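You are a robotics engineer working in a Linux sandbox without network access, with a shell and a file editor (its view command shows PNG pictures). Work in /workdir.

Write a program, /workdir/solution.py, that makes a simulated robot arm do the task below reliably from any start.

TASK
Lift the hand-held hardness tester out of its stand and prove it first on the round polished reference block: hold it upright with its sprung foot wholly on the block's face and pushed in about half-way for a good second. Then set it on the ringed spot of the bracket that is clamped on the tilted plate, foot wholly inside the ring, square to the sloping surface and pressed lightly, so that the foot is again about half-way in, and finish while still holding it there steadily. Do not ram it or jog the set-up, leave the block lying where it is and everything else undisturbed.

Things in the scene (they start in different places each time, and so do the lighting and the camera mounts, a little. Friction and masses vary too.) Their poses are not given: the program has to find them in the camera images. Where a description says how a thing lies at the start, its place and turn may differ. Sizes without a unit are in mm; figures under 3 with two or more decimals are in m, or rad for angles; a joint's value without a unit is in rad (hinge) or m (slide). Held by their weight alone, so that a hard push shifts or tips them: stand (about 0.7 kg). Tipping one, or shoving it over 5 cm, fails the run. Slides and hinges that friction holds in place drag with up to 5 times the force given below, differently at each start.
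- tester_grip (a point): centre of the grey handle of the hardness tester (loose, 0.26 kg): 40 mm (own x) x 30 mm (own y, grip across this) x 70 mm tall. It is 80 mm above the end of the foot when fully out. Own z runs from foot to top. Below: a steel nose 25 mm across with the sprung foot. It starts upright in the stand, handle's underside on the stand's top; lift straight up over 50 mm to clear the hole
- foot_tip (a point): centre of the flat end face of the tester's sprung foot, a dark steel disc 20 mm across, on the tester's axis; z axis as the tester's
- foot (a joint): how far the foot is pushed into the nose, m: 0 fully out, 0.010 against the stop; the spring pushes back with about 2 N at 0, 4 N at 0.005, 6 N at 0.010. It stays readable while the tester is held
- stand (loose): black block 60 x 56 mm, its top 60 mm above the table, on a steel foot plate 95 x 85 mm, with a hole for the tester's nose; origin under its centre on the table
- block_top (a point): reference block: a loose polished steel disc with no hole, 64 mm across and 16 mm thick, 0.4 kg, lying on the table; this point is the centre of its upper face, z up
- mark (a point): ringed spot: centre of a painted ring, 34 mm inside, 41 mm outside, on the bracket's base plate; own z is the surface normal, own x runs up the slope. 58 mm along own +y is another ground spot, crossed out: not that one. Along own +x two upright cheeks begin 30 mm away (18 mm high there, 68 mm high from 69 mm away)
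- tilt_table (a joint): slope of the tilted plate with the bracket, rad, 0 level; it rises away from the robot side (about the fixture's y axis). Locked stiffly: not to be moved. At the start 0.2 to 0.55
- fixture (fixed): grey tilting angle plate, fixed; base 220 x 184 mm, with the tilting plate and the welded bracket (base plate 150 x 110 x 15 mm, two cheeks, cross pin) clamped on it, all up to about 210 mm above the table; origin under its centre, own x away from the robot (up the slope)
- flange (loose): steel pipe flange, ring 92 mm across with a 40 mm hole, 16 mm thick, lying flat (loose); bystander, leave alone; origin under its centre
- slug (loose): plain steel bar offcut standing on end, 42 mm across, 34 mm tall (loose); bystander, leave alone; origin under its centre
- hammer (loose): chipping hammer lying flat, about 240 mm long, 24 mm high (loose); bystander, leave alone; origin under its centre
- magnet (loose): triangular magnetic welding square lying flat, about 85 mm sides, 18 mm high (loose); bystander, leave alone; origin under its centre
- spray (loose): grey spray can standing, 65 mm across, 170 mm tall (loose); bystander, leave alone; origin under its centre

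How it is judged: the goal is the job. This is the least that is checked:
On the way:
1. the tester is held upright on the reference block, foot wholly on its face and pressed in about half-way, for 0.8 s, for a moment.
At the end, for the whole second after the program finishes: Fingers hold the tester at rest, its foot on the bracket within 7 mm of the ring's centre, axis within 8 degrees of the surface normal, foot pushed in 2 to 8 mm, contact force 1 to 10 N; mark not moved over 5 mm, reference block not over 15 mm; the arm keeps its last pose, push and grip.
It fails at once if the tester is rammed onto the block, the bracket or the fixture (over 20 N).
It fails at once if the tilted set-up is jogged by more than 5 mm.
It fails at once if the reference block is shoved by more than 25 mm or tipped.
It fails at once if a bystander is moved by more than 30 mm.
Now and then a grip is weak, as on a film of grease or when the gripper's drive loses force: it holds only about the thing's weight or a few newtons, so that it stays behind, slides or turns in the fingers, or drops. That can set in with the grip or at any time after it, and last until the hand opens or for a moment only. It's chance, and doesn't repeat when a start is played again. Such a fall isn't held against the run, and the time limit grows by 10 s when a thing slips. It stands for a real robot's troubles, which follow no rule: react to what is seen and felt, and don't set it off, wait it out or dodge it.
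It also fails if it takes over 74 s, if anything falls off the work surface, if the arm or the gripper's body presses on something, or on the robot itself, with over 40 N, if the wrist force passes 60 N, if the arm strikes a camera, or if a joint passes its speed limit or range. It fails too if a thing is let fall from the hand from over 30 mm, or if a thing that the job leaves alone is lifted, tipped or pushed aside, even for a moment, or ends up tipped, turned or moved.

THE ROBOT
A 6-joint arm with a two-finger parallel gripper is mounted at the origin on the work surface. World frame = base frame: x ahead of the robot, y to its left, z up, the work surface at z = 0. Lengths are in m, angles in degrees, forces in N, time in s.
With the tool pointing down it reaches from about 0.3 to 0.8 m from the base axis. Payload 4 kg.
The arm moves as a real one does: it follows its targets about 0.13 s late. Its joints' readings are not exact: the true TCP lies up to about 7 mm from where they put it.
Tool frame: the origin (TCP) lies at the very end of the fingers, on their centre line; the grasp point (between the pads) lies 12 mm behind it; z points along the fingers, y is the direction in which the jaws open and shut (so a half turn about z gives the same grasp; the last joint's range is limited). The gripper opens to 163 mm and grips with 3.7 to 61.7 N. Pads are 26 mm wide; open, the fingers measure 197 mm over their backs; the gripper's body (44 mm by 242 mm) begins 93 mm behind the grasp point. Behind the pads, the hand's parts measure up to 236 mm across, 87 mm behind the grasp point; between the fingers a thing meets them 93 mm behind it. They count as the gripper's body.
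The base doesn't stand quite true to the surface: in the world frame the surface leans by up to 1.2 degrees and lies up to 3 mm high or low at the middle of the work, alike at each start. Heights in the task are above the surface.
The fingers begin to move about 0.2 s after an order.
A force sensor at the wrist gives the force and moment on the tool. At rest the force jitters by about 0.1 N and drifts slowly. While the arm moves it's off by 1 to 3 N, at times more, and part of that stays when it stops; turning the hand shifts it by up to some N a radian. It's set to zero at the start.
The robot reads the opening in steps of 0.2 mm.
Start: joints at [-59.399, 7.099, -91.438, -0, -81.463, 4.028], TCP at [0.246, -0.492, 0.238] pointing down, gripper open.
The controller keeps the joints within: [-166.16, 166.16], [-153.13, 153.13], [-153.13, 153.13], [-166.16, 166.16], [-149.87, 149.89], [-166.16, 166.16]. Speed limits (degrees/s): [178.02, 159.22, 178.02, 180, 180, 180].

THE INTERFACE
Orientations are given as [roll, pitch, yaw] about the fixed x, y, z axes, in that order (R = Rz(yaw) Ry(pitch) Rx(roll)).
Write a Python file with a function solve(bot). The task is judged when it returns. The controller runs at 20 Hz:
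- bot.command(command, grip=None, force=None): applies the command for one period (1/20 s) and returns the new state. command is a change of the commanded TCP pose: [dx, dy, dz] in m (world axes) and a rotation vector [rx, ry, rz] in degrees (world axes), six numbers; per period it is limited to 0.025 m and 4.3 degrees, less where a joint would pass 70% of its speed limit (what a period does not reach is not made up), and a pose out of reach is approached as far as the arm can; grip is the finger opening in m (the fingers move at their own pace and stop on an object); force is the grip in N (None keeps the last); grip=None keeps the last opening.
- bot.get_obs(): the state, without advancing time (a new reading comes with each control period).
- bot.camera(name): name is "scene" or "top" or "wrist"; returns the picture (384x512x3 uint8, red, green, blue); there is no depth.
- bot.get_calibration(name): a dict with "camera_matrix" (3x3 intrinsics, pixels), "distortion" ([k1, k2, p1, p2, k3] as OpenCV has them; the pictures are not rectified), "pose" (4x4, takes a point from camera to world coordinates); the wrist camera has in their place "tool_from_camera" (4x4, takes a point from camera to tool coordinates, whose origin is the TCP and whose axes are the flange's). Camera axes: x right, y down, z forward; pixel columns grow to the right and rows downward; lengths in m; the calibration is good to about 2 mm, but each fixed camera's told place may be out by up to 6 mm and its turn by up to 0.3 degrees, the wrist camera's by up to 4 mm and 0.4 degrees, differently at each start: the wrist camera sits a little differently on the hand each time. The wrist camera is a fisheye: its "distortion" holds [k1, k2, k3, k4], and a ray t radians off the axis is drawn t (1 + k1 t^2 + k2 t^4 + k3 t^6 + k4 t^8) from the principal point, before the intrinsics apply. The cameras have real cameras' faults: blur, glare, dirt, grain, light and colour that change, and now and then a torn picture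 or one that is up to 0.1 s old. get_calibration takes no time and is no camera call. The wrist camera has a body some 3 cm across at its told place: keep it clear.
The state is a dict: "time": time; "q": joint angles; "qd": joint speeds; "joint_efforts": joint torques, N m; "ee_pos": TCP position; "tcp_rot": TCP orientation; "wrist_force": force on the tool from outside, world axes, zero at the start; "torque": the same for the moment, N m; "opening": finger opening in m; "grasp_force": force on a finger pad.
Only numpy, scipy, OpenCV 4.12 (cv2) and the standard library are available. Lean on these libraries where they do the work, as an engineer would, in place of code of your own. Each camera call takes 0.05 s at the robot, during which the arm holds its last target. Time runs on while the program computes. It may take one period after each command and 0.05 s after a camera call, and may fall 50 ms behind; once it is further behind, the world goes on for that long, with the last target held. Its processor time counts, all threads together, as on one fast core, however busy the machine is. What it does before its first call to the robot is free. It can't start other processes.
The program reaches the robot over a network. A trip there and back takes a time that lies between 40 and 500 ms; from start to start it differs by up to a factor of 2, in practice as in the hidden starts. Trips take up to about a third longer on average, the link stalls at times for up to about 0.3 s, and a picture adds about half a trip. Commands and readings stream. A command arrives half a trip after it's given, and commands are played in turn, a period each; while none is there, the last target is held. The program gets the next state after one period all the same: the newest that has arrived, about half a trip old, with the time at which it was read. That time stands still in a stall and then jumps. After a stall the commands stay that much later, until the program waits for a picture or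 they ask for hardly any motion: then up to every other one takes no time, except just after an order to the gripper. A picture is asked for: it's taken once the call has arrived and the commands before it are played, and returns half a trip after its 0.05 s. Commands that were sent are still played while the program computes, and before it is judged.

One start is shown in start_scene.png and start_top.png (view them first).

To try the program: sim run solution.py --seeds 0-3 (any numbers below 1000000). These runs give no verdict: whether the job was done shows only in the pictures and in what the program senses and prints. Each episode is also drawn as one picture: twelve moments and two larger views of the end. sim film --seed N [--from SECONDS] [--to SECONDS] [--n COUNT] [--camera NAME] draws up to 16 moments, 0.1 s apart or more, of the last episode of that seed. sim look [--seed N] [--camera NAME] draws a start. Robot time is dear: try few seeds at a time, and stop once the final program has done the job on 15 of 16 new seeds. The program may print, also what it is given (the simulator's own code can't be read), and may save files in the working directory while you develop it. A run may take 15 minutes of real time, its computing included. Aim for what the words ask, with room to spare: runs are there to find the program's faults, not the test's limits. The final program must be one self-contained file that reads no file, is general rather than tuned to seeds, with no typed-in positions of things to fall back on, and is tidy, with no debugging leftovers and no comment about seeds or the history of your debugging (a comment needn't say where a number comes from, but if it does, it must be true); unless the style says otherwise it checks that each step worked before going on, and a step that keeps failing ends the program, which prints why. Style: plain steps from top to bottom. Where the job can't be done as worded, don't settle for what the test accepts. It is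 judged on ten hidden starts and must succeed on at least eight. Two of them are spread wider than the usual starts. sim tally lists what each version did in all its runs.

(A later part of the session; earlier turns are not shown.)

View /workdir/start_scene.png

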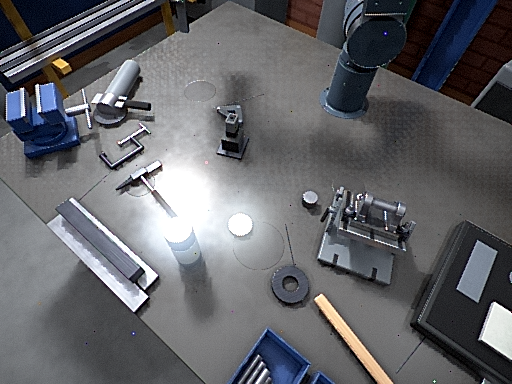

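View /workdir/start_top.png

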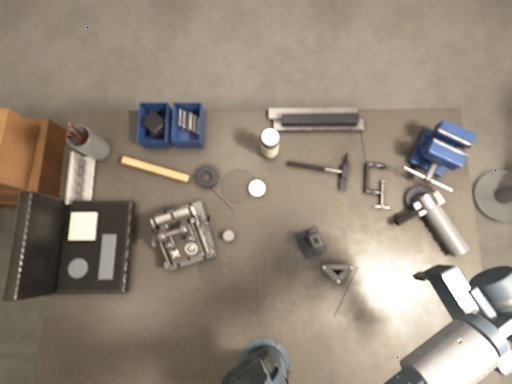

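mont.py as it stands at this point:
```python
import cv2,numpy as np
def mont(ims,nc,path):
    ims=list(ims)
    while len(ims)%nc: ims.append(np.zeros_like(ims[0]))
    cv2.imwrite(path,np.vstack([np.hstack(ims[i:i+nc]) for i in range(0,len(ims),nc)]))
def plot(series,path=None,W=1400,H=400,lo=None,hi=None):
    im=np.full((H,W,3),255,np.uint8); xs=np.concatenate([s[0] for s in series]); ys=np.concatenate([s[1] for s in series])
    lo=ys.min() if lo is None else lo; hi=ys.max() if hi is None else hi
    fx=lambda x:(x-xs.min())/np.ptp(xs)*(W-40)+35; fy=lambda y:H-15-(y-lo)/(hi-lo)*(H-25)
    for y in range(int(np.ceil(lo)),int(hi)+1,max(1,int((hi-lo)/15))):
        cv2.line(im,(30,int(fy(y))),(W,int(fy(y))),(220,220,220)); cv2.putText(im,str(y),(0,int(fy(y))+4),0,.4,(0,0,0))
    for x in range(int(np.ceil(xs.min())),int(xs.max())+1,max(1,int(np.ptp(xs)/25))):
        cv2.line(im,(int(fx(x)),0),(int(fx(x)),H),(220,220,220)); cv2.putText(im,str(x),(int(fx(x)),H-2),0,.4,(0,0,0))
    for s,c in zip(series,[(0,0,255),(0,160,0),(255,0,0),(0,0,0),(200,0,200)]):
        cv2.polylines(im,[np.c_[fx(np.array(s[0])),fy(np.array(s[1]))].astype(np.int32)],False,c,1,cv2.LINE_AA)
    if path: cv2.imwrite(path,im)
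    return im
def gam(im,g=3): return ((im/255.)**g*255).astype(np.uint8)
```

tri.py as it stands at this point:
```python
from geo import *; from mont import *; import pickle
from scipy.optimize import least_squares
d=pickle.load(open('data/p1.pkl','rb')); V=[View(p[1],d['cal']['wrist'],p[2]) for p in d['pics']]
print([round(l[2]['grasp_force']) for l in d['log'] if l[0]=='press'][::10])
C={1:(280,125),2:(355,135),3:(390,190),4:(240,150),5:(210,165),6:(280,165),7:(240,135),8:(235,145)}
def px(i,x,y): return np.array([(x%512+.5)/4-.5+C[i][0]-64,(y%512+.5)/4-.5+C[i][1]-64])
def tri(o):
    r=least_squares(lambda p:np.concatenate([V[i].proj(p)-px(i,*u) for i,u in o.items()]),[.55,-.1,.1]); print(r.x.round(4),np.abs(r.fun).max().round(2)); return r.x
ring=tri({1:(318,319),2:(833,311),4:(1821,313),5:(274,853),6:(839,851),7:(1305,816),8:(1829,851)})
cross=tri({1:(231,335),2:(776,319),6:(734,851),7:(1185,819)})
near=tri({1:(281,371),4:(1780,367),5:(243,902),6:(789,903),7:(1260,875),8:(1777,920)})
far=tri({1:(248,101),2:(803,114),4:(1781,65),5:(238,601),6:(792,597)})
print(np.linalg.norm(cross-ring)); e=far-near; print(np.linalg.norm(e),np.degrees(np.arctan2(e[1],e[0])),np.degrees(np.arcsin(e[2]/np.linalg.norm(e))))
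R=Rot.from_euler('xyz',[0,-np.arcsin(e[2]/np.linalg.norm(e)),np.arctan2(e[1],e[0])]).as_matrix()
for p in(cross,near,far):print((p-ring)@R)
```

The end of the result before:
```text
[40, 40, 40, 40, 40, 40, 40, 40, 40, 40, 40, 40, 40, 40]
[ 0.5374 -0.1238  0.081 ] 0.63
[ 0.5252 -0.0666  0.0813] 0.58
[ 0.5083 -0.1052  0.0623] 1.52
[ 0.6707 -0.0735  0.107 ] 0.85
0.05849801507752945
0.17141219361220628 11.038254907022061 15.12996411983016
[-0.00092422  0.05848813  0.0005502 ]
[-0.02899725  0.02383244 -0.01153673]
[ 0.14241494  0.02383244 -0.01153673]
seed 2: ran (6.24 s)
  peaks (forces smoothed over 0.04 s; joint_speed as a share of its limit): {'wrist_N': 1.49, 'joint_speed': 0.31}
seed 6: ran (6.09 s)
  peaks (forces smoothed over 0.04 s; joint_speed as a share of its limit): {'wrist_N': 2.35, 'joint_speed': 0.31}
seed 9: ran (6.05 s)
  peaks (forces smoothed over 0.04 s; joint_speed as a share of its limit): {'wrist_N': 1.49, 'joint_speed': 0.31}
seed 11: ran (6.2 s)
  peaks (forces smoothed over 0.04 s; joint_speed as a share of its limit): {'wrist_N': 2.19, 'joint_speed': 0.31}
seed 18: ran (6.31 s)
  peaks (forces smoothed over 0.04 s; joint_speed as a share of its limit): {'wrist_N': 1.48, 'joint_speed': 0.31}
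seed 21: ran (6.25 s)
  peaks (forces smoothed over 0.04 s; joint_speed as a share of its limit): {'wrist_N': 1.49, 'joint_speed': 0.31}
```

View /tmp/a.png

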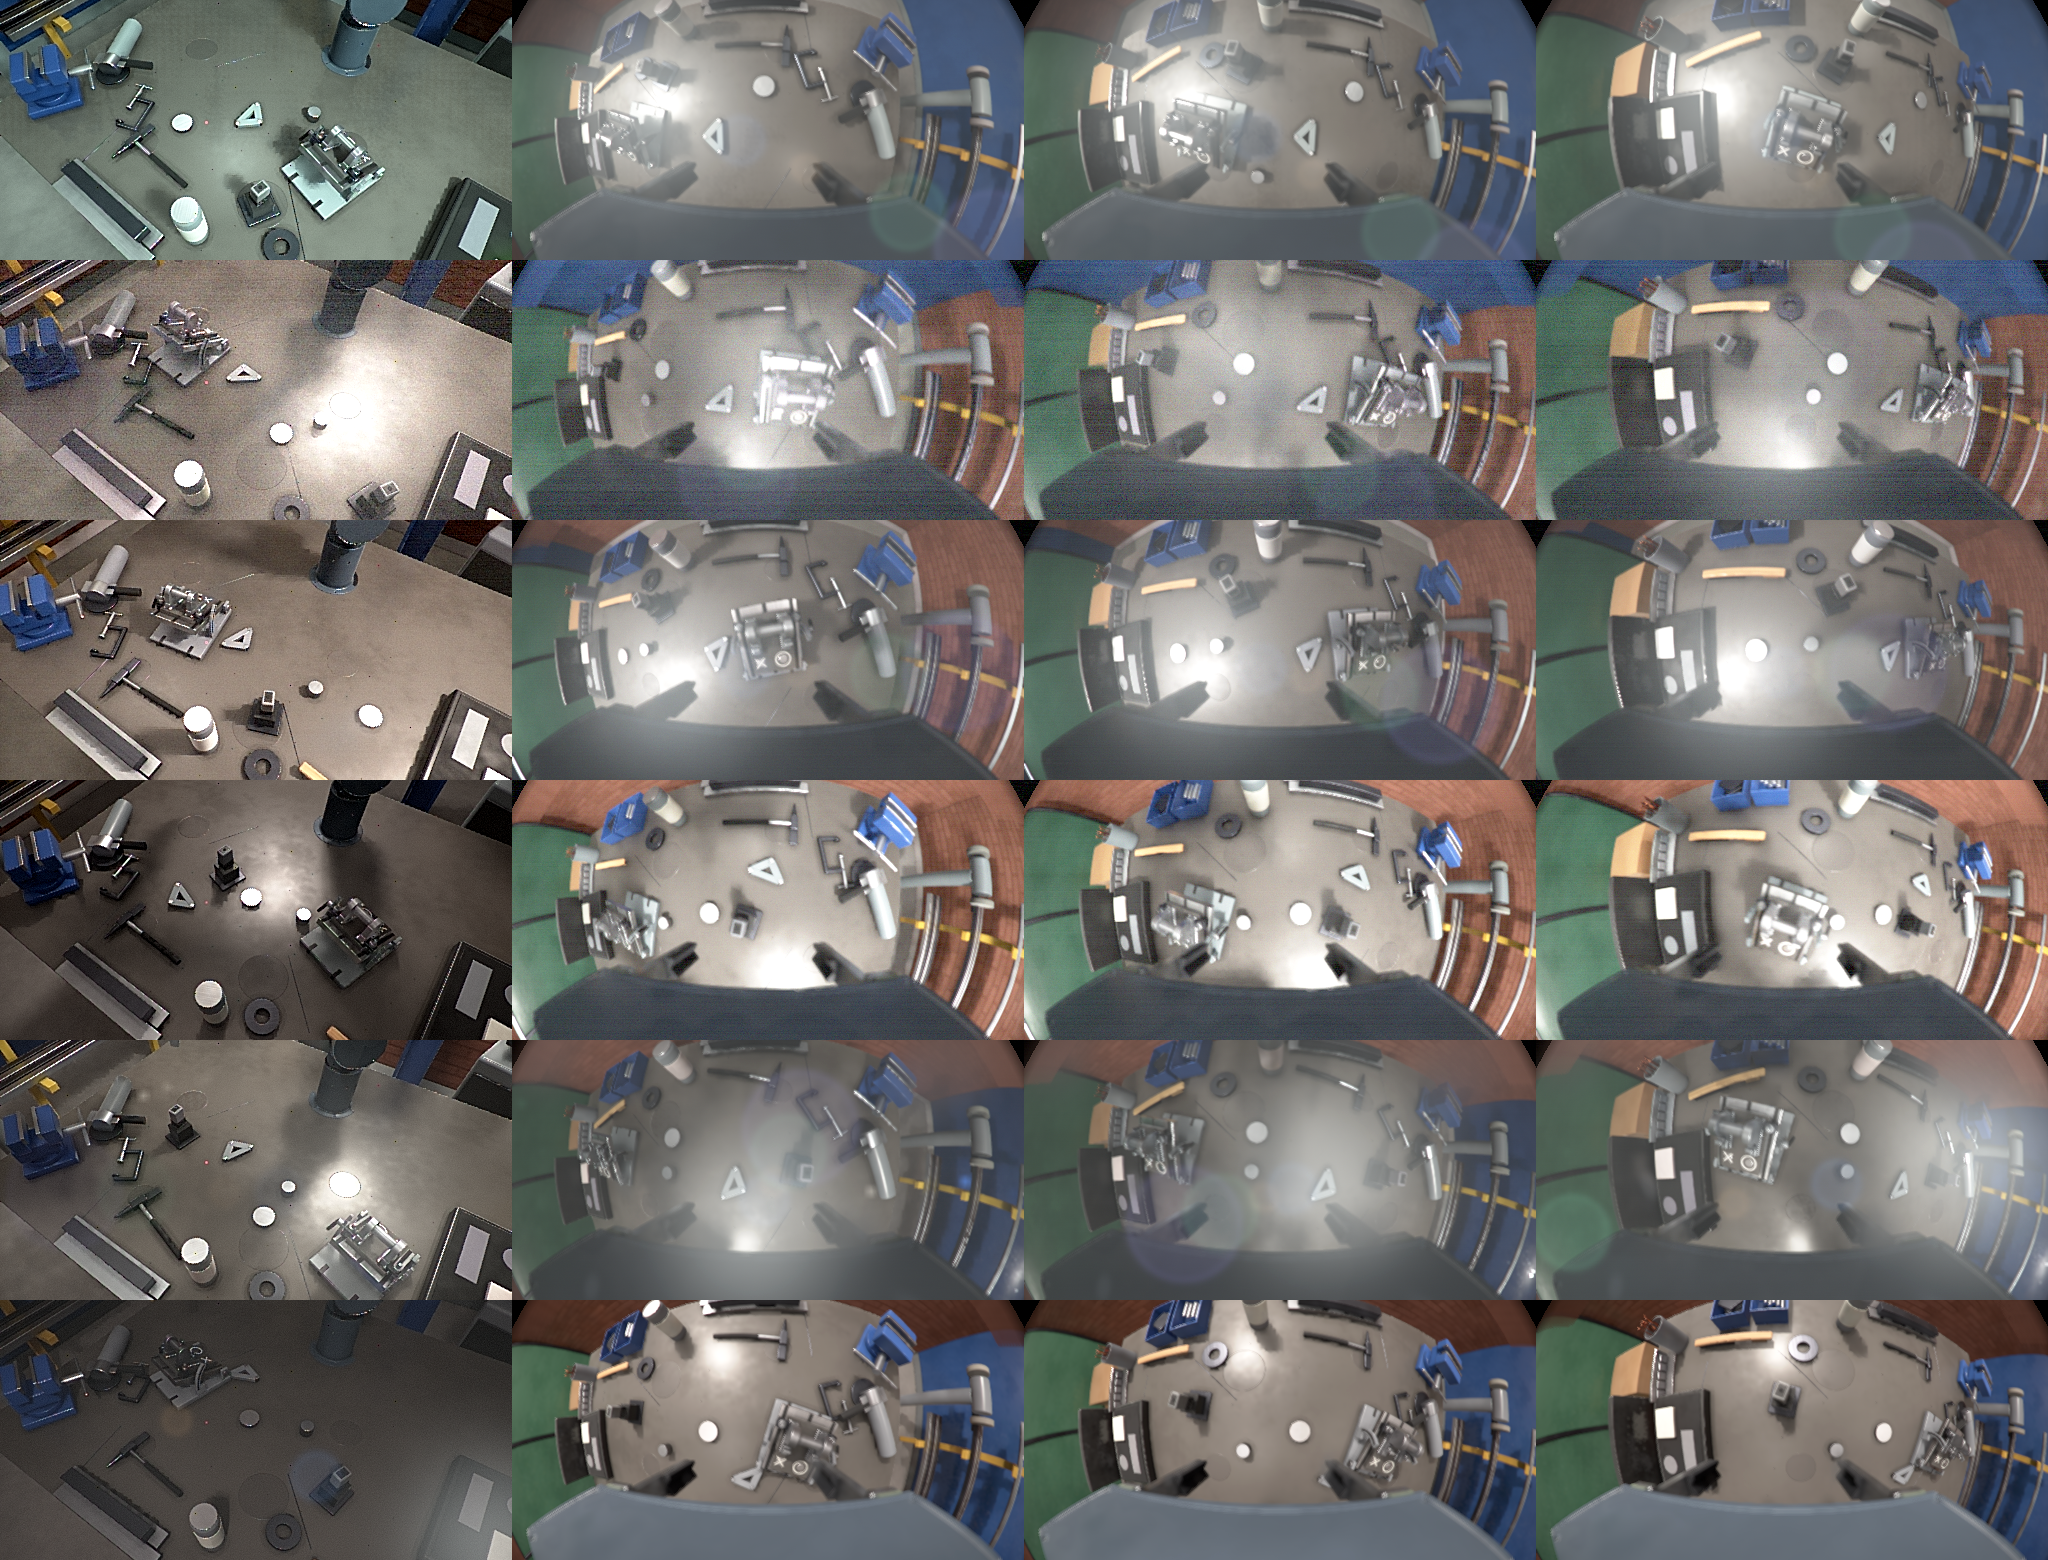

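```bash
cd /workdir; cat >> mont.py <<'E'
def grid(im,half,res,c=(0,0)):
    im=np.ascontiguousarray(im[...,::-1])
    for v in range(-200,201,20):
        y=int(round((half+c[0]-v/1e3)/res)); x=int(round((half+c[1]-v/1e3)/res))
        cv2.putText(im,str(v),(0,y+4),0,.4,(0,0,255)); cv2.putText(im,str(v),(x-10,10),0,.4,(0,0,255))
        for w in range(-200,201,20): cv2.circle(im,(int(round((half+c[1]-w/1e3)/res)),y),1,(0,0,255),-1)
    return im
E
cat >> tri.py <<'E'
ims=[]
for z,i in((0,7),(0,6),(-.015,7),(-.015,6)):
    ims.append(grid(gam(V[i].ortho(ring+R@[.05,.03,z],R,.13,.0004)),.13,.0004,(.05,.03)))
Rz=Rot.from_euler('z',11.1,degrees=True).as_matrix()
for i in(2,7):ims.append(grid(gam(V[i].ortho(ring*[1,1,0]+Rz@[.05,.03,.016],Rz,.13,.0004)),.13,.0004,(.05,.03)))
mont(ims,3,'/tmp/a.png')
E
python3 tri.py >/dev/null
```

View /tmp/a.png

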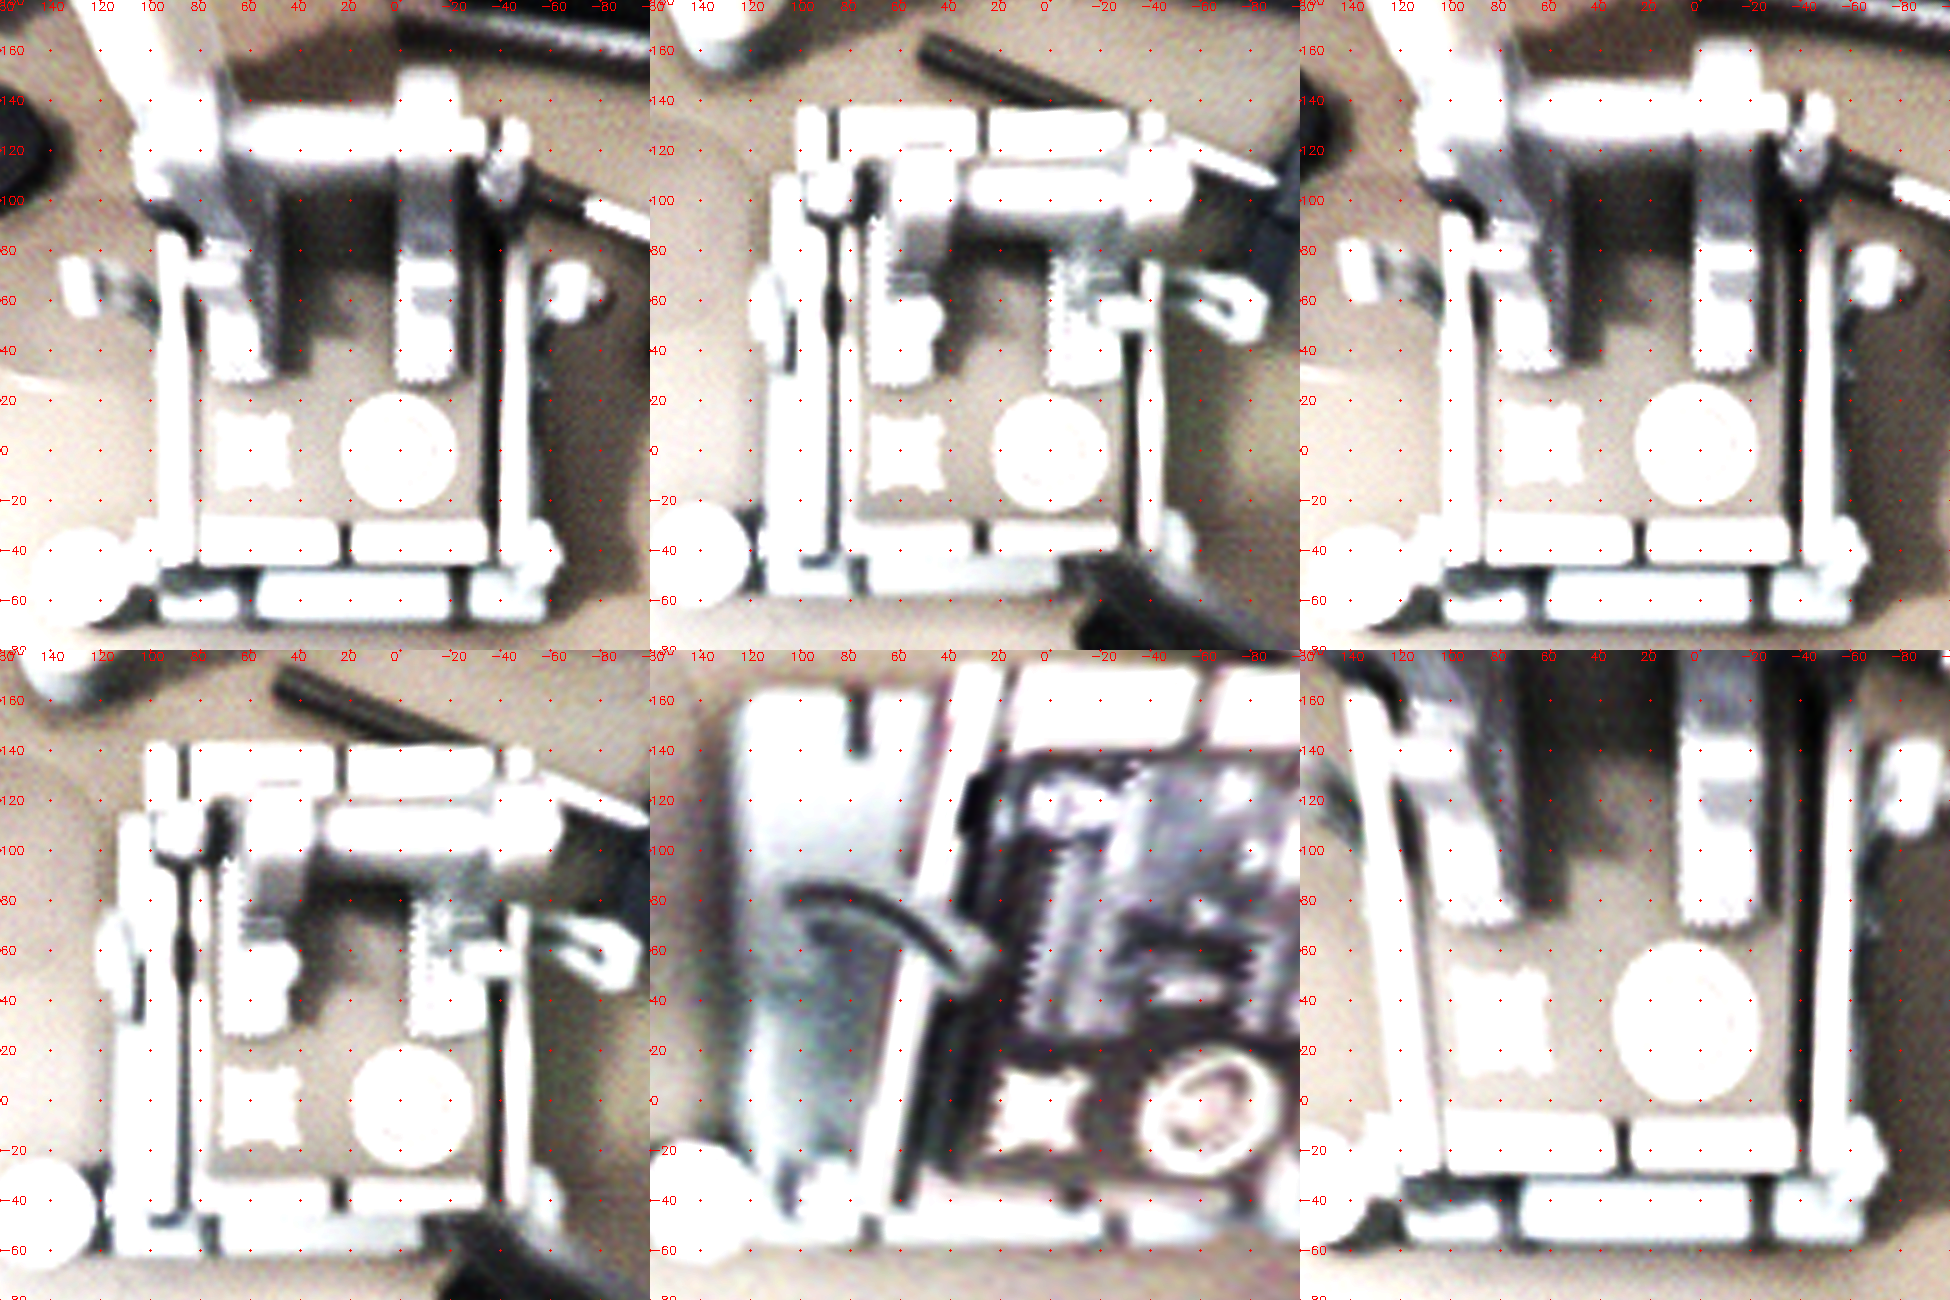

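```bash
cd /workdir; cat > vis.py <<'E'
"""Prove the hardness tester on the reference block, then hold it on the bracket's ringed spot.

Things are found by matching models of their edges to several pictures at once. The foot is
pressed in by feel: its spring gives a 2 N step at first touch and 4 N half-way in.
"""
from collections import namedtuple

import cv2
import numpy as np
from scipy.spatial.transform import Rotation

cv2.setNumThreads(1)
MM = 0.001


# ---------------------------------------------------------------- poses (4x4 matrices)

def pose(xyz=(0, 0, 0), rpy=(0, 0, 0)):
    matrix = np.eye(4)
    matrix[:3, :3] = Rotation.from_euler("xyz", rpy, degrees=True).as_matrix()
    matrix[:3, 3] = xyz
    return matrix


def angles(frame):
    return Rotation.from_matrix(frame[:3, :3]).as_euler("xyz", degrees=True)


def out_of(frame, points):
    return points @ frame[:3, :3].T + frame[:3, 3]


def into(frame, points):
    return (points - frame[:3, 3]) @ frame[:3, :3]


# ---------------------------------------------------------------- shapes (written in mm)
# An edge sample is a row: point, tangent, shade. Seen from above, shade +1 means brighter on
# the tangent's left (the inside of an outline), -1 darker there, and 0 either way.
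# Solids are boxes, given by two corners, that hide whatever lies behind them.

Shape = namedtuple("Shape", "edges solids")


def line(start, end, shade, pitch=4):
    start, end = np.array(start, float), np.array(end, float)
    length = np.linalg.norm(end - start)
    count = max(2, round(length / pitch))
    return [[*(start + (end - start) * (i + 0.5) / count) * MM, *(end - start) / length, shade]
            for i in range(count)]


def rectangle(size_x, size_y, z, shade, pitch=4):
    corners = [(a * size_x / 2, b * size_y / 2, z) for a, b in ((1, 1), (-1, 1), (-1, -1), (1, -1))]
    return [row for i in range(4) for row in line(corners[i - 1], corners[i], shade, pitch)]


def circle(diameter, z, shade, count):
    radius = diameter / 2 * MM
    return [[radius * np.cos(a), radius * np.sin(a), z * MM, -np.sin(a), np.cos(a), 0, shade]
            for a in np.linspace(0, 2 * np.pi, count, endpoint=False)]


def stripe(start, end, width, shade, pitch=4):
    start, end = np.array(start, float), np.array(end, float)
    left = np.cross((0, 0, 1), end - start) / np.linalg.norm(end - start) * width / 2
    return line(start - left, end - left, shade, pitch) + line(end + left, start + left, shade, pitch)


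def shape(edges, solids=()):
    return Shape(np.array(edges), np.array(solids, float) * MM)


BLOCK = shape(circle(64, 0, 1, 48))
SPRAY = shape(circle(65, 0, 1, 48))
RING = shape(circle(41, 0, 1, 48) + circle(34, 0, -1, 24))
HANDLE = [(-20, -15, -35), (20, 15, 35)]
HANDLE_TOP = rectangle(40, 30, 35, 1, 2.5) + rectangle(26, 18, 35, -1, 3)
TESTER_IN_STAND = shape(
    HANDLE_TOP + rectangle(60, 56, -35, 0, 8) + rectangle(95, 85, -89, -1, 6),
    [HANDLE, [(-30, -28, -89), (30, 28, -35)]])
BRACKET = shape(
    RING.edges.tolist()
    + stripe((-12, 46, 0), (12, 70, 0), 6, 1) + stripe((-12, 70, 0), (12, 46, 0), 6, 1)
    + line((-27, -31, 0), (-27, 79, 0), -1, 8) + line((123, 79, 0), (123, -31, 0), -1, 8)
    + line((-45, -51, -15), (-45, 99, -15), 1, 8) + line((143, 99, -15), (143, -51, -15), 1, 6)
    + stripe((-45, 24, -15), (143, 24, -15), 150, 1, 10)
    + line((-45, 91, -15), (143, 91, -15), 1, 10) + line((143, -43, -15), (-45, -43, -15), 1, 10)
    + stripe((-44, 24, -15), (-30, 24, -15), 8, -1) + stripe((126, 24, -15), (142, 24, -15), 8, -1),
    [[(-27, -31, -15), (123, 79, 0)], [(69, -20, 0), (115, 68, 68)]])


# ---------------------------------------------------------------- pictures

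def hidden(eye, points, solids):
    """Which points have one of the boxes between them and the eye."""
    blocked = np.zeros(points.shape[:-1], bool)
    for low, high in solids:
        a, b = ((corner - eye) / (points - eye + 1e-12) for corner in (low + MM / 2, high - MM / 2))
        enter, leave = np.minimum(a, b).max(-1), np.maximum(a, b).min(-1)
        blocked |= (enter < leave) & (enter < 1) & (leave > 0)
    return blocked


def sample(image, pixels):
    return cv2.remap(image, pixels.astype(np.float32), None, cv2.INTER_LINEAR,
                     borderMode=cv2.BORDER_REPLICATE)


class View:
    """A picture with its camera; slack is how many pixels the camera's told pose may be out."""

    def __init__(self, picture, calibration, slack, tool=None, opening=0.0):
        grey = np.float32(picture).mean(axis=2)
        self.grey = cv2.GaussianBlur(grey, (0, 0), 0.8)
        self.grain = 0.3 + float(np.median(np.hypot(*np.gradient(self.grey[80:240, 130:380]))))
        self.matrix = np.array(calibration["camera_matrix"])
        self.distortion = calibration["distortion"]
        self.slack, self.tool = slack, tool
        self.pose = np.array(calibration["pose"]) if tool is None else tool @ calibration["tool_from_camera"]
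        gap = opening / 2 / MM
        self.hand = MM * np.array([[(-300, -125, -200), (20, 125, -105)],
                                   [(-15, gap - 2, -105), (15, gap + 22, 3)],
                                   [(-15, -gap - 22, -105), (15, 2 - gap, 3)]]
                                  + [[(-24, -18, -50), (24, 18, 28)]] * int(gap < 20))

    def project(self, points):
        x, y, z = np.moveaxis(into(self.pose, points), -1, 0)
        radius = np.hypot(x, y) + 1e-12
        t = radius / z if self.tool is None else np.arctan2(radius, z)
        scale = t * (1 + self.distortion[0] * t ** 2 + self.distortion[1] * t ** 4) / radius
        return np.stack([x * scale, y * scale], -1) * self.matrix.diagonal()[:2] + self.matrix[:2, 2]

    def sees(self, points):
        pixels = self.project(points)
        seen = ((pixels > 4) & (pixels < np.array(self.grey.shape[::-1]) - 5)).all(-1)
        if self.tool is not None:
            seen &= ~hidden(into(self.tool, self.pose[:3, 3]), into(self.tool, points), self.hand)
        return seen


class EdgeMaps:
    """Edge directions of several views, laid onto level planes over the arm's reach."""

    CELL, LAYER, MARGIN = 3 * MM, 8 * MM, 60
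    CORNER, SIZE, COARSE = np.array([0.10, -0.72]), (288, 480), 8

    def __init__(self, views):
        self.views, self.layers = views, {}

    def layer(self, level):
        if level not in self.layers:
            cells = np.mgrid[:self.SIZE[0]:self.COARSE, :self.SIZE[1]:self.COARSE] + (self.COARSE - 1) / 2
            xy = np.moveaxis(cells, 0, -1) * self.CELL + self.CORNER
            points = np.dstack([xy, np.full(xy.shape[:2], level * self.LAYER)])
            total = np.zeros((4, *self.SIZE), np.float32)
            for view in self.views:
                flat = sample(view.grey, cv2.resize(np.float32(view.project(points)), self.SIZE[::-1]))
                seen = cv2.resize(np.float32(view.sees(points)), self.SIZE[::-1])
                gx, gy = cv2.Sobel(flat, -1, 0, 1, scale=1 / 8), cv2.Sobel(flat, -1, 1, 0, scale=1 / 8)
                gain = seen / np.sqrt(gx * gx + gy * gy + (2 * view.grain) ** 2)
                gx, gy = gx * gain, gy * gain
                for channel, part in zip(total, (gx, gy, gx * gx - gy * gy, 2 * gx * gy)):
                    channel += part
            self.layers[level] = total / len(self.views)
        return self.layers[level]

    def search(self, thing, attitudes, keep_off=()):
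        """Slide the thing over the table in each attitude; give the best pose and its score."""
        rows, cols = (n - 2 * self.MARGIN for n in self.SIZE)
        xy = (np.moveaxis(np.mgrid[:rows, :cols], 0, -1) + self.MARGIN) * self.CELL + self.CORNER
        free = np.ones((rows, cols), np.uint8)
        for centre, radius in keep_off:
            free[np.linalg.norm(xy - centre[:2], axis=-1) < radius] = 0
        found = []
        for attitude in attitudes:
            cells = np.rint(out_of(attitude, thing.edges[:, :3]) / (self.CELL, self.CELL, self.LAYER))
            cells = cells.astype(int) + (self.MARGIN, self.MARGIN, 0)
            tangents = thing.edges[:, 3:6] @ attitude[:3, :3].T
            lefts = np.arctan2(tangents[:, 0], -tangents[:, 1])
            score = np.zeros((rows, cols), np.float32)
            for (i, j, level), left, shade in zip(cells, lefts, thing.edges[:, 6]):
                maps = self.layer(level)[:, i:i + rows, j:j + cols]
                first, turn, weight = (0, left, shade) if shade else (2, 2 * left, 1.0)
                cv2.scaleAdd(maps[first], weight * np.cos(turn), score, score)
                cv2.scaleAdd(maps[first + 1], weight * np.sin(turn), score, score)
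            _, best, _, (j, i) = cv2.minMaxLoc(score, free)
            found.append((pose((*xy[i, j], 0)) @ attitude, best / len(cells)))
        return max(found, key=lambda pair: pair[1])


def match_edges(thing, frame, view, reach):
    """Look across each visible edge sample, about `reach` pixels, for the edge in the picture.

    Gives per sample: pixels moved per m and per degree of the frame, shade, offset and strength.
    """
    edges = thing.edges[view.sees(out_of(frame, thing.edges[:, :3]))
                        & ~hidden(into(frame, view.pose[:3, 3]), thing.edges[:, :3], thing.solids)]
    if len(edges) == 0:
        return np.zeros((0, 6)), np.zeros(0), np.zeros(0), np.zeros(0)
    points, shade = edges[:, :3], edges[:, 6]
    pixels = view.project(out_of(frame, points))
    motion = (view.project(out_of(frame, points[:, None] + 1e-5 * np.eye(3))) - pixels[:, None]) / 1e-5
    along = np.einsum("nij,ni->nj", motion, edges[:, 3:6])
    along /= np.linalg.norm(along, axis=1, keepdims=True)
    left = along[:, ::-1] * (1, -1)
    steps = np.arange(-reach - 2, reach + 2.1, 0.25)
    across = pixels[:, None] + steps[:, None] * left[:, None]
    profile = sum(sample(view.grey, across + k * along[:, None]) for k in (-1.2, 0, 1.2)) / 3
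    slope, steps = profile[:, 4:] - profile[:, :-4], steps[3:-3]
    slope = cv2.GaussianBlur(slope, (7, 1), 1.5)
    slope = np.where(shade[:, None] == 0, np.abs(slope), slope * shade[:, None])
    peaks = slope[:, 1:-1] * ((slope[:, 1:-1] >= slope[:, 2:]) & (slope[:, 1:-1] > slope[:, :-2]))
    best = np.argmax(peaks * np.exp(-(steps / reach) ** 2), axis=1)
    height = np.maximum(peaks[np.arange(len(best)), best], 0)
    shift = np.einsum("nij,nj->ni", motion, left)
    strength = height ** 2 / (height ** 2 + (2 * view.grain) ** 2)
    return np.c_[shift, np.radians(np.cross(points, shift))], shade, steps[best], strength


def fit(thing, guess, spread, views, reaches=(4, 4, 3, 3, 2, 2, 1.5, 1.5)):
    """Pull a pose onto the edges in the views; give it and the share of the edges that agree.

    spread is how far the guess may be out along (mm) and about (degrees) its own axes. Each view
    has three more unknowns: a shift of the picture, and how far its bright parts bloom.
    """
    prior = 1 / np.r_[np.multiply(spread, [MM] * 3 + [1] * 3),
                      np.ravel([(view.slack, view.slack, 0.5) for view in views]) [2::3],
                      np.repeat([view.slack * MM for view in views], 3)]
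    count = len(views)
    state, frame = np.zeros(len(prior)), guess
    for reach in reaches:
        normal, pull, agree = np.diag(prior ** 2), -state * prior ** 2, []
        for k, view in enumerate(views):
            motion, shade, offset, strength = match_edges(thing, frame @ pose(state[6 + count + 3 * k:][:3]), view, reach)
            rows = np.zeros((len(offset), len(state)))
            rows[:, :6], rows[:, 6 + k] = motion, -shade
            rows[:, 6 + count + 3 * k:][:, :3] = motion[:, :3]
            error = offset + shade * state[6 + k]
            weight = strength / (1 + (2 * error / reach) ** 2) ** 2
            normal += rows.T @ (rows * weight[:, None])
            pull += rows.T @ (error * weight)
            agree.extend(strength * (np.abs(error) < 0.8))
        state += np.linalg.solve(normal, pull)
        frame = guess @ pose(state[:3], state[3:6])
    return frame, float(np.sum(agree)) / max(len(agree), 1)


def mark_attitude(yaw, slope):
    """The mark's height and turn: it swings with the plate about a hinge at the plate's low end."""
    height = 0.045 + 0.038 * np.sin(np.radians(slope)) + 0.027 * np.cos(np.radians(slope))
    return pose((0, 0, height), (0, -slope, yaw))
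E
cat > t1.py <<'E'
from vis import *; from mont import *; import pickle,glob,time
def draw(view,img,thing,fr,size=300,pad=1.25):
    P=out_of(fr,thing.edges[:,:3]); uv=view.project(P); ok=view.sees(P)&~hidden(into(fr,view.pose[:3,3]),thing.edges[:,:3],thing.solids)
    c=(uv.max(0)+uv.min(0))/2; h=np.ptp(uv,axis=0).max()*pad+8; s=size/h
    im=cv2.warpAffine(np.uint8(img)[...,::-1].copy(),np.array([[s,0,size/2-s*c[0]],[0,s,size/2-s*c[1]]]),(size,size),flags=cv2.INTER_CUBIC)
    im=cv2.normalize(im,None,0,255,cv2.NORM_MINMAX)
    for p in ((uv-c)*s+size/2)[ok]: cv2.circle(im,(int(round(p[0])),int(round(p[1]))),1,(0,0,255),-1)
    return im
def fmt(f): return f'{(f[:3,3]*1e3).round(1)} {angles(f).round(1)}'
if __name__=='__main__':
  ims=[]
  for f in ['p1']+sorted(glob.glob('data/s_*')):
    if f=='p1':
        d=pickle.load(open('data/p1.pkl','rb')); e=pickle.load(open('data/p0_3741893.pkl','rb')); d['pics']=[(0,e[n][i]) for n in('top','scene') for i in(0,1)]+d['pics'][:3]
    else: d=pickle.load(open(f,'rb'))
    p=d['pics']; I=[p[0][1]/2+p[1][1]/2,p[2][1]/2+p[3][1]/2]+[q[1] for q in p[4:]]
    t=time.process_time()
    V=[View(I[0],d['cal']['top'],5),View(I[1],d['cal']['scene'],5)]+[View(q[1],d['cal']['wrist'],2,pose(q[2]['ee_pos'],q[2]['tcp_rot']),.163) for q in p[4:]]
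    E=EdgeMaps(V); print(f,[round(v.grain,1) for v in V])
    for th,att,sp in((BRACKET,[mark_attitude(y,s) for y in range(-40,41,5) for s in(14,21,28)],(8,8,8,1,6,5)),(TESTER_IN_STAND,[pose((0,0,.095),(0,0,y)) for y in range(-90,90,10)],(8,8,5,.5,.5,10)),(BLOCK,[pose((0,0,.016))],(8,8,5,.5,.5,.1)),(SPRAY,[pose((0,0,.17))],(8,8,5,.5,.5,.1))):
        t=time.process_time(); g,s=E.search(th,att); t1=time.process_time(); fr,q=fit(th,g,sp,V); t2=time.process_time(); g2,s2=E.search(th,att,[(g[:3,3],.03)])
        print('  ',fmt(fr),'score %.2f second %.2f q %.2f q2 %.2f  t %.2f %.2f'%(s,s2,q,fit(th,g2,sp,V)[1],t1-t,t2-t1),g2[:2,3].round(2))
        k=2+np.argmin([abs(v.pose[1,3]-fr[1,3]) for v in V[2:]])
        if th is not SPRAY: ims+=[draw(V[i],I[i],th,fr,280) for i in ((0,1,k) if th is not BLOCK else (k,))]
  mont(ims,7,'/tmp/a.png')
E
python3 t1.py
```

View /tmp/a.png

```text
p1 [2.3, 4.7, 1.6, 1.2, 1.2]
   [ 515.1 -125.7   79.6] [  0.2 -13.8  10.7] score 0.21 second 0.16 q 0.28 q2 0.28  t 0.34 0.03 [ 0.56 -0.12]
   [ 462.8 -355.7   94. ] [ 0.1  0.9 -1.3] score 0.45 second 0.26 q 0.57 q2 0.30  t 0.06 0.03 [ 0.46 -0.33]
   [608.4 198.   12.9] [ 0.1 -0.   0. ] score 0.74 second 0.48 q 0.79 q2 0.43  t 0.01 0.01 [ 0.38 -0.16]
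   [781.8  64.5 170. ] [-0.1 -0.1  0. ] score 0.42 second 0.36 q 0.43 q2 0.32  t 0.01 0.01 [ 0.62 -0.1 ]
data/s_00.pkl_3710284 [3.7, 1.9, 1.5, 1.6, 1.9]
   [388.6 193.2  88.5] [  1.3 -25.4 -17.6] score 0.14 second 0.14 q 0.42 q2 0.16  t 0.33 0.03 [0.72 0.28]
   [659.7  92.3  89.4] [ -0.3   0.9 -22. ] score 0.27 second 0.19 q 0.42 q2 0.23  t 0.06 0.03 [0.69 0.2 ]
   [ 587.  -257.9   11.1] [-0.1  0.1 -0. ] score 0.81 second 0.59 q 0.97 q2 0.50  t 0.01 0.01 [ 0.44 -0.1 ]
   [784.7  12.7 172.3] [-0. -0. -0.] score 0.32 second 0.30 q 0.28 q2 0.35  t 0.01 0.01 [0.57 0.42]
data/s_01.pkl_3687982 [4.8, 3.1, 2.8, 2.4, 2.4]
   [ 374.4 -349.4   83.5] [ -0.4 -27.4  -4.6] score 0.17 second 0.11 q 0.32 q2 0.17  t 0.33 0.03 [ 0.38 -0.3 ]
   [575.3 383.5  96.2] [ -0.5   0.6 -23.3] score 0.42 second 0.22 q 0.58 q2 0.25  t 0.06 0.03 [0.56 0.36]
   [537.   89.9  15.5] [ 0. -0.  0.] score 0.95 second 0.57 q 0.96 q2 0.46  t 0.01 0.01 [ 0.42 -0.13]
   [ 521.2 -338.   168.9] [-0.  0.  0.] score 0.31 second 0.29 q 0.37 q2 0.30  t 0.01 0.01 [0.38 0.39]
data/s_02.pkl_3882605 [3.9, 2.0, 2.0, 1.8, 1.7]
   [ 426.2 -312.6   80.3] [ -1.4 -17.9  11.8] score 0.13 second 0.12 q 0.36 q2 0.14  t 0.32 0.03 [ 0.73 -0.18]
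   [618.8  99.9  92.1] [ 0.1  0.7 25.9] score 0.35 second 0.19 q 0.62 q2 0.24  t 0.06 0.03 [ 0.57 -0.29]
   [454.5 337.1  15.9] [0.1 0.  0. ] score 0.71 second 0.56 q 0.80 q2 0.48  t 0.01 0.01 [ 0.45 -0.1 ]
   [770.7  10.  161.3] [-0.1  0.   0. ] score 0.47 second 0.31 q 0.76 q2 0.28  t 0.01 0.01 [0.39 0.39]
data/s_03.pkl_3852234 [1.9, 2.5, 2.3, 2.3, 2.7]
   [353.9 242.4  88.1] [ -0.1 -26.9 -19.2] score 0.15 second 0.11 q 0.36 q2 0.13  t 0.33 0.03 [0.68 0.38]
   [ 419.1 -199.4   93.1] [  0.4   0.1 -15.7] score 0.42 second 0.19 q 0.53 q2 0.22  t 0.06 0.03 [ 0.45 -0.2 ]
   [446.3 -83.5  12.9] [-0.   0.1 -0. ] score 0.83 second 0.50 q 0.90 q2 0.31  t 0.01 0.01 [0.47 0.15]
   [791.9  46.2 161.1] [ 0.1 -0.1  0. ] score 0.36 second 0.33 q 0.48 q2 0.29  t 0.01 0.01 [0.43 0.27]
data/s_04.pkl_4044133 [1.9, 1.7, 1.4, 1.3, 1.6]
   [478.2 337.9  88.3] [  1.7 -26.1 -18.2] score 0.14 second 0.11 q 0.43 q2 0.23  t 0.34 0.03 [0.45 0.32]
   [ 455.4 -355.    93.8] [ 0.4  0.2 -9.4] score 0.29 second 0.16 q 0.54 q2 0.15  t 0.06 0.03 [0.73 0.15]
   [572.5  49.6  12.4] [ 0.1  0.  -0. ] score 0.84 second 0.41 q 0.98 q2 0.40  t 0.01 0.01 [ 0.41 -0.16]
   [790.1   6.1 167.8] [0.  0.1 0. ] score 0.36 second 0.32 q 0.38 q2 0.26  t 0.01 0.01 [0.63 0.53]
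data/s_05.pkl_4002449 [2.2, 1.0, 2.4, 1.4, 1.2]
   [ 746.7 -157.8   85. ] [  0.6 -11.3  -0.4] score 0.14 second 0.14 q 0.12 q2 0.39  t 0.35 0.03 [ 0.36 -0.36]
   [548.2 249.5  93.3] [ -0.2   1.1 -15. ] score 0.41 second 0.23 q 0.62 q2 0.30  t 0.06 0.03 [0.52 0.26]
   [453.9 -80.6  14.9] [-0.   0.1 -0. ] score 0.94 second 0.46 q 0.99 q2 0.41  t 0.01 0.01 [ 0.56 -0.49]
   [ 680.1 -150.3  170.2] [ 0.  0. -0.] score 0.36 second 0.33 q 0.19 q2 0.30  t 0.01 0.01 [0.74 0.34]
```

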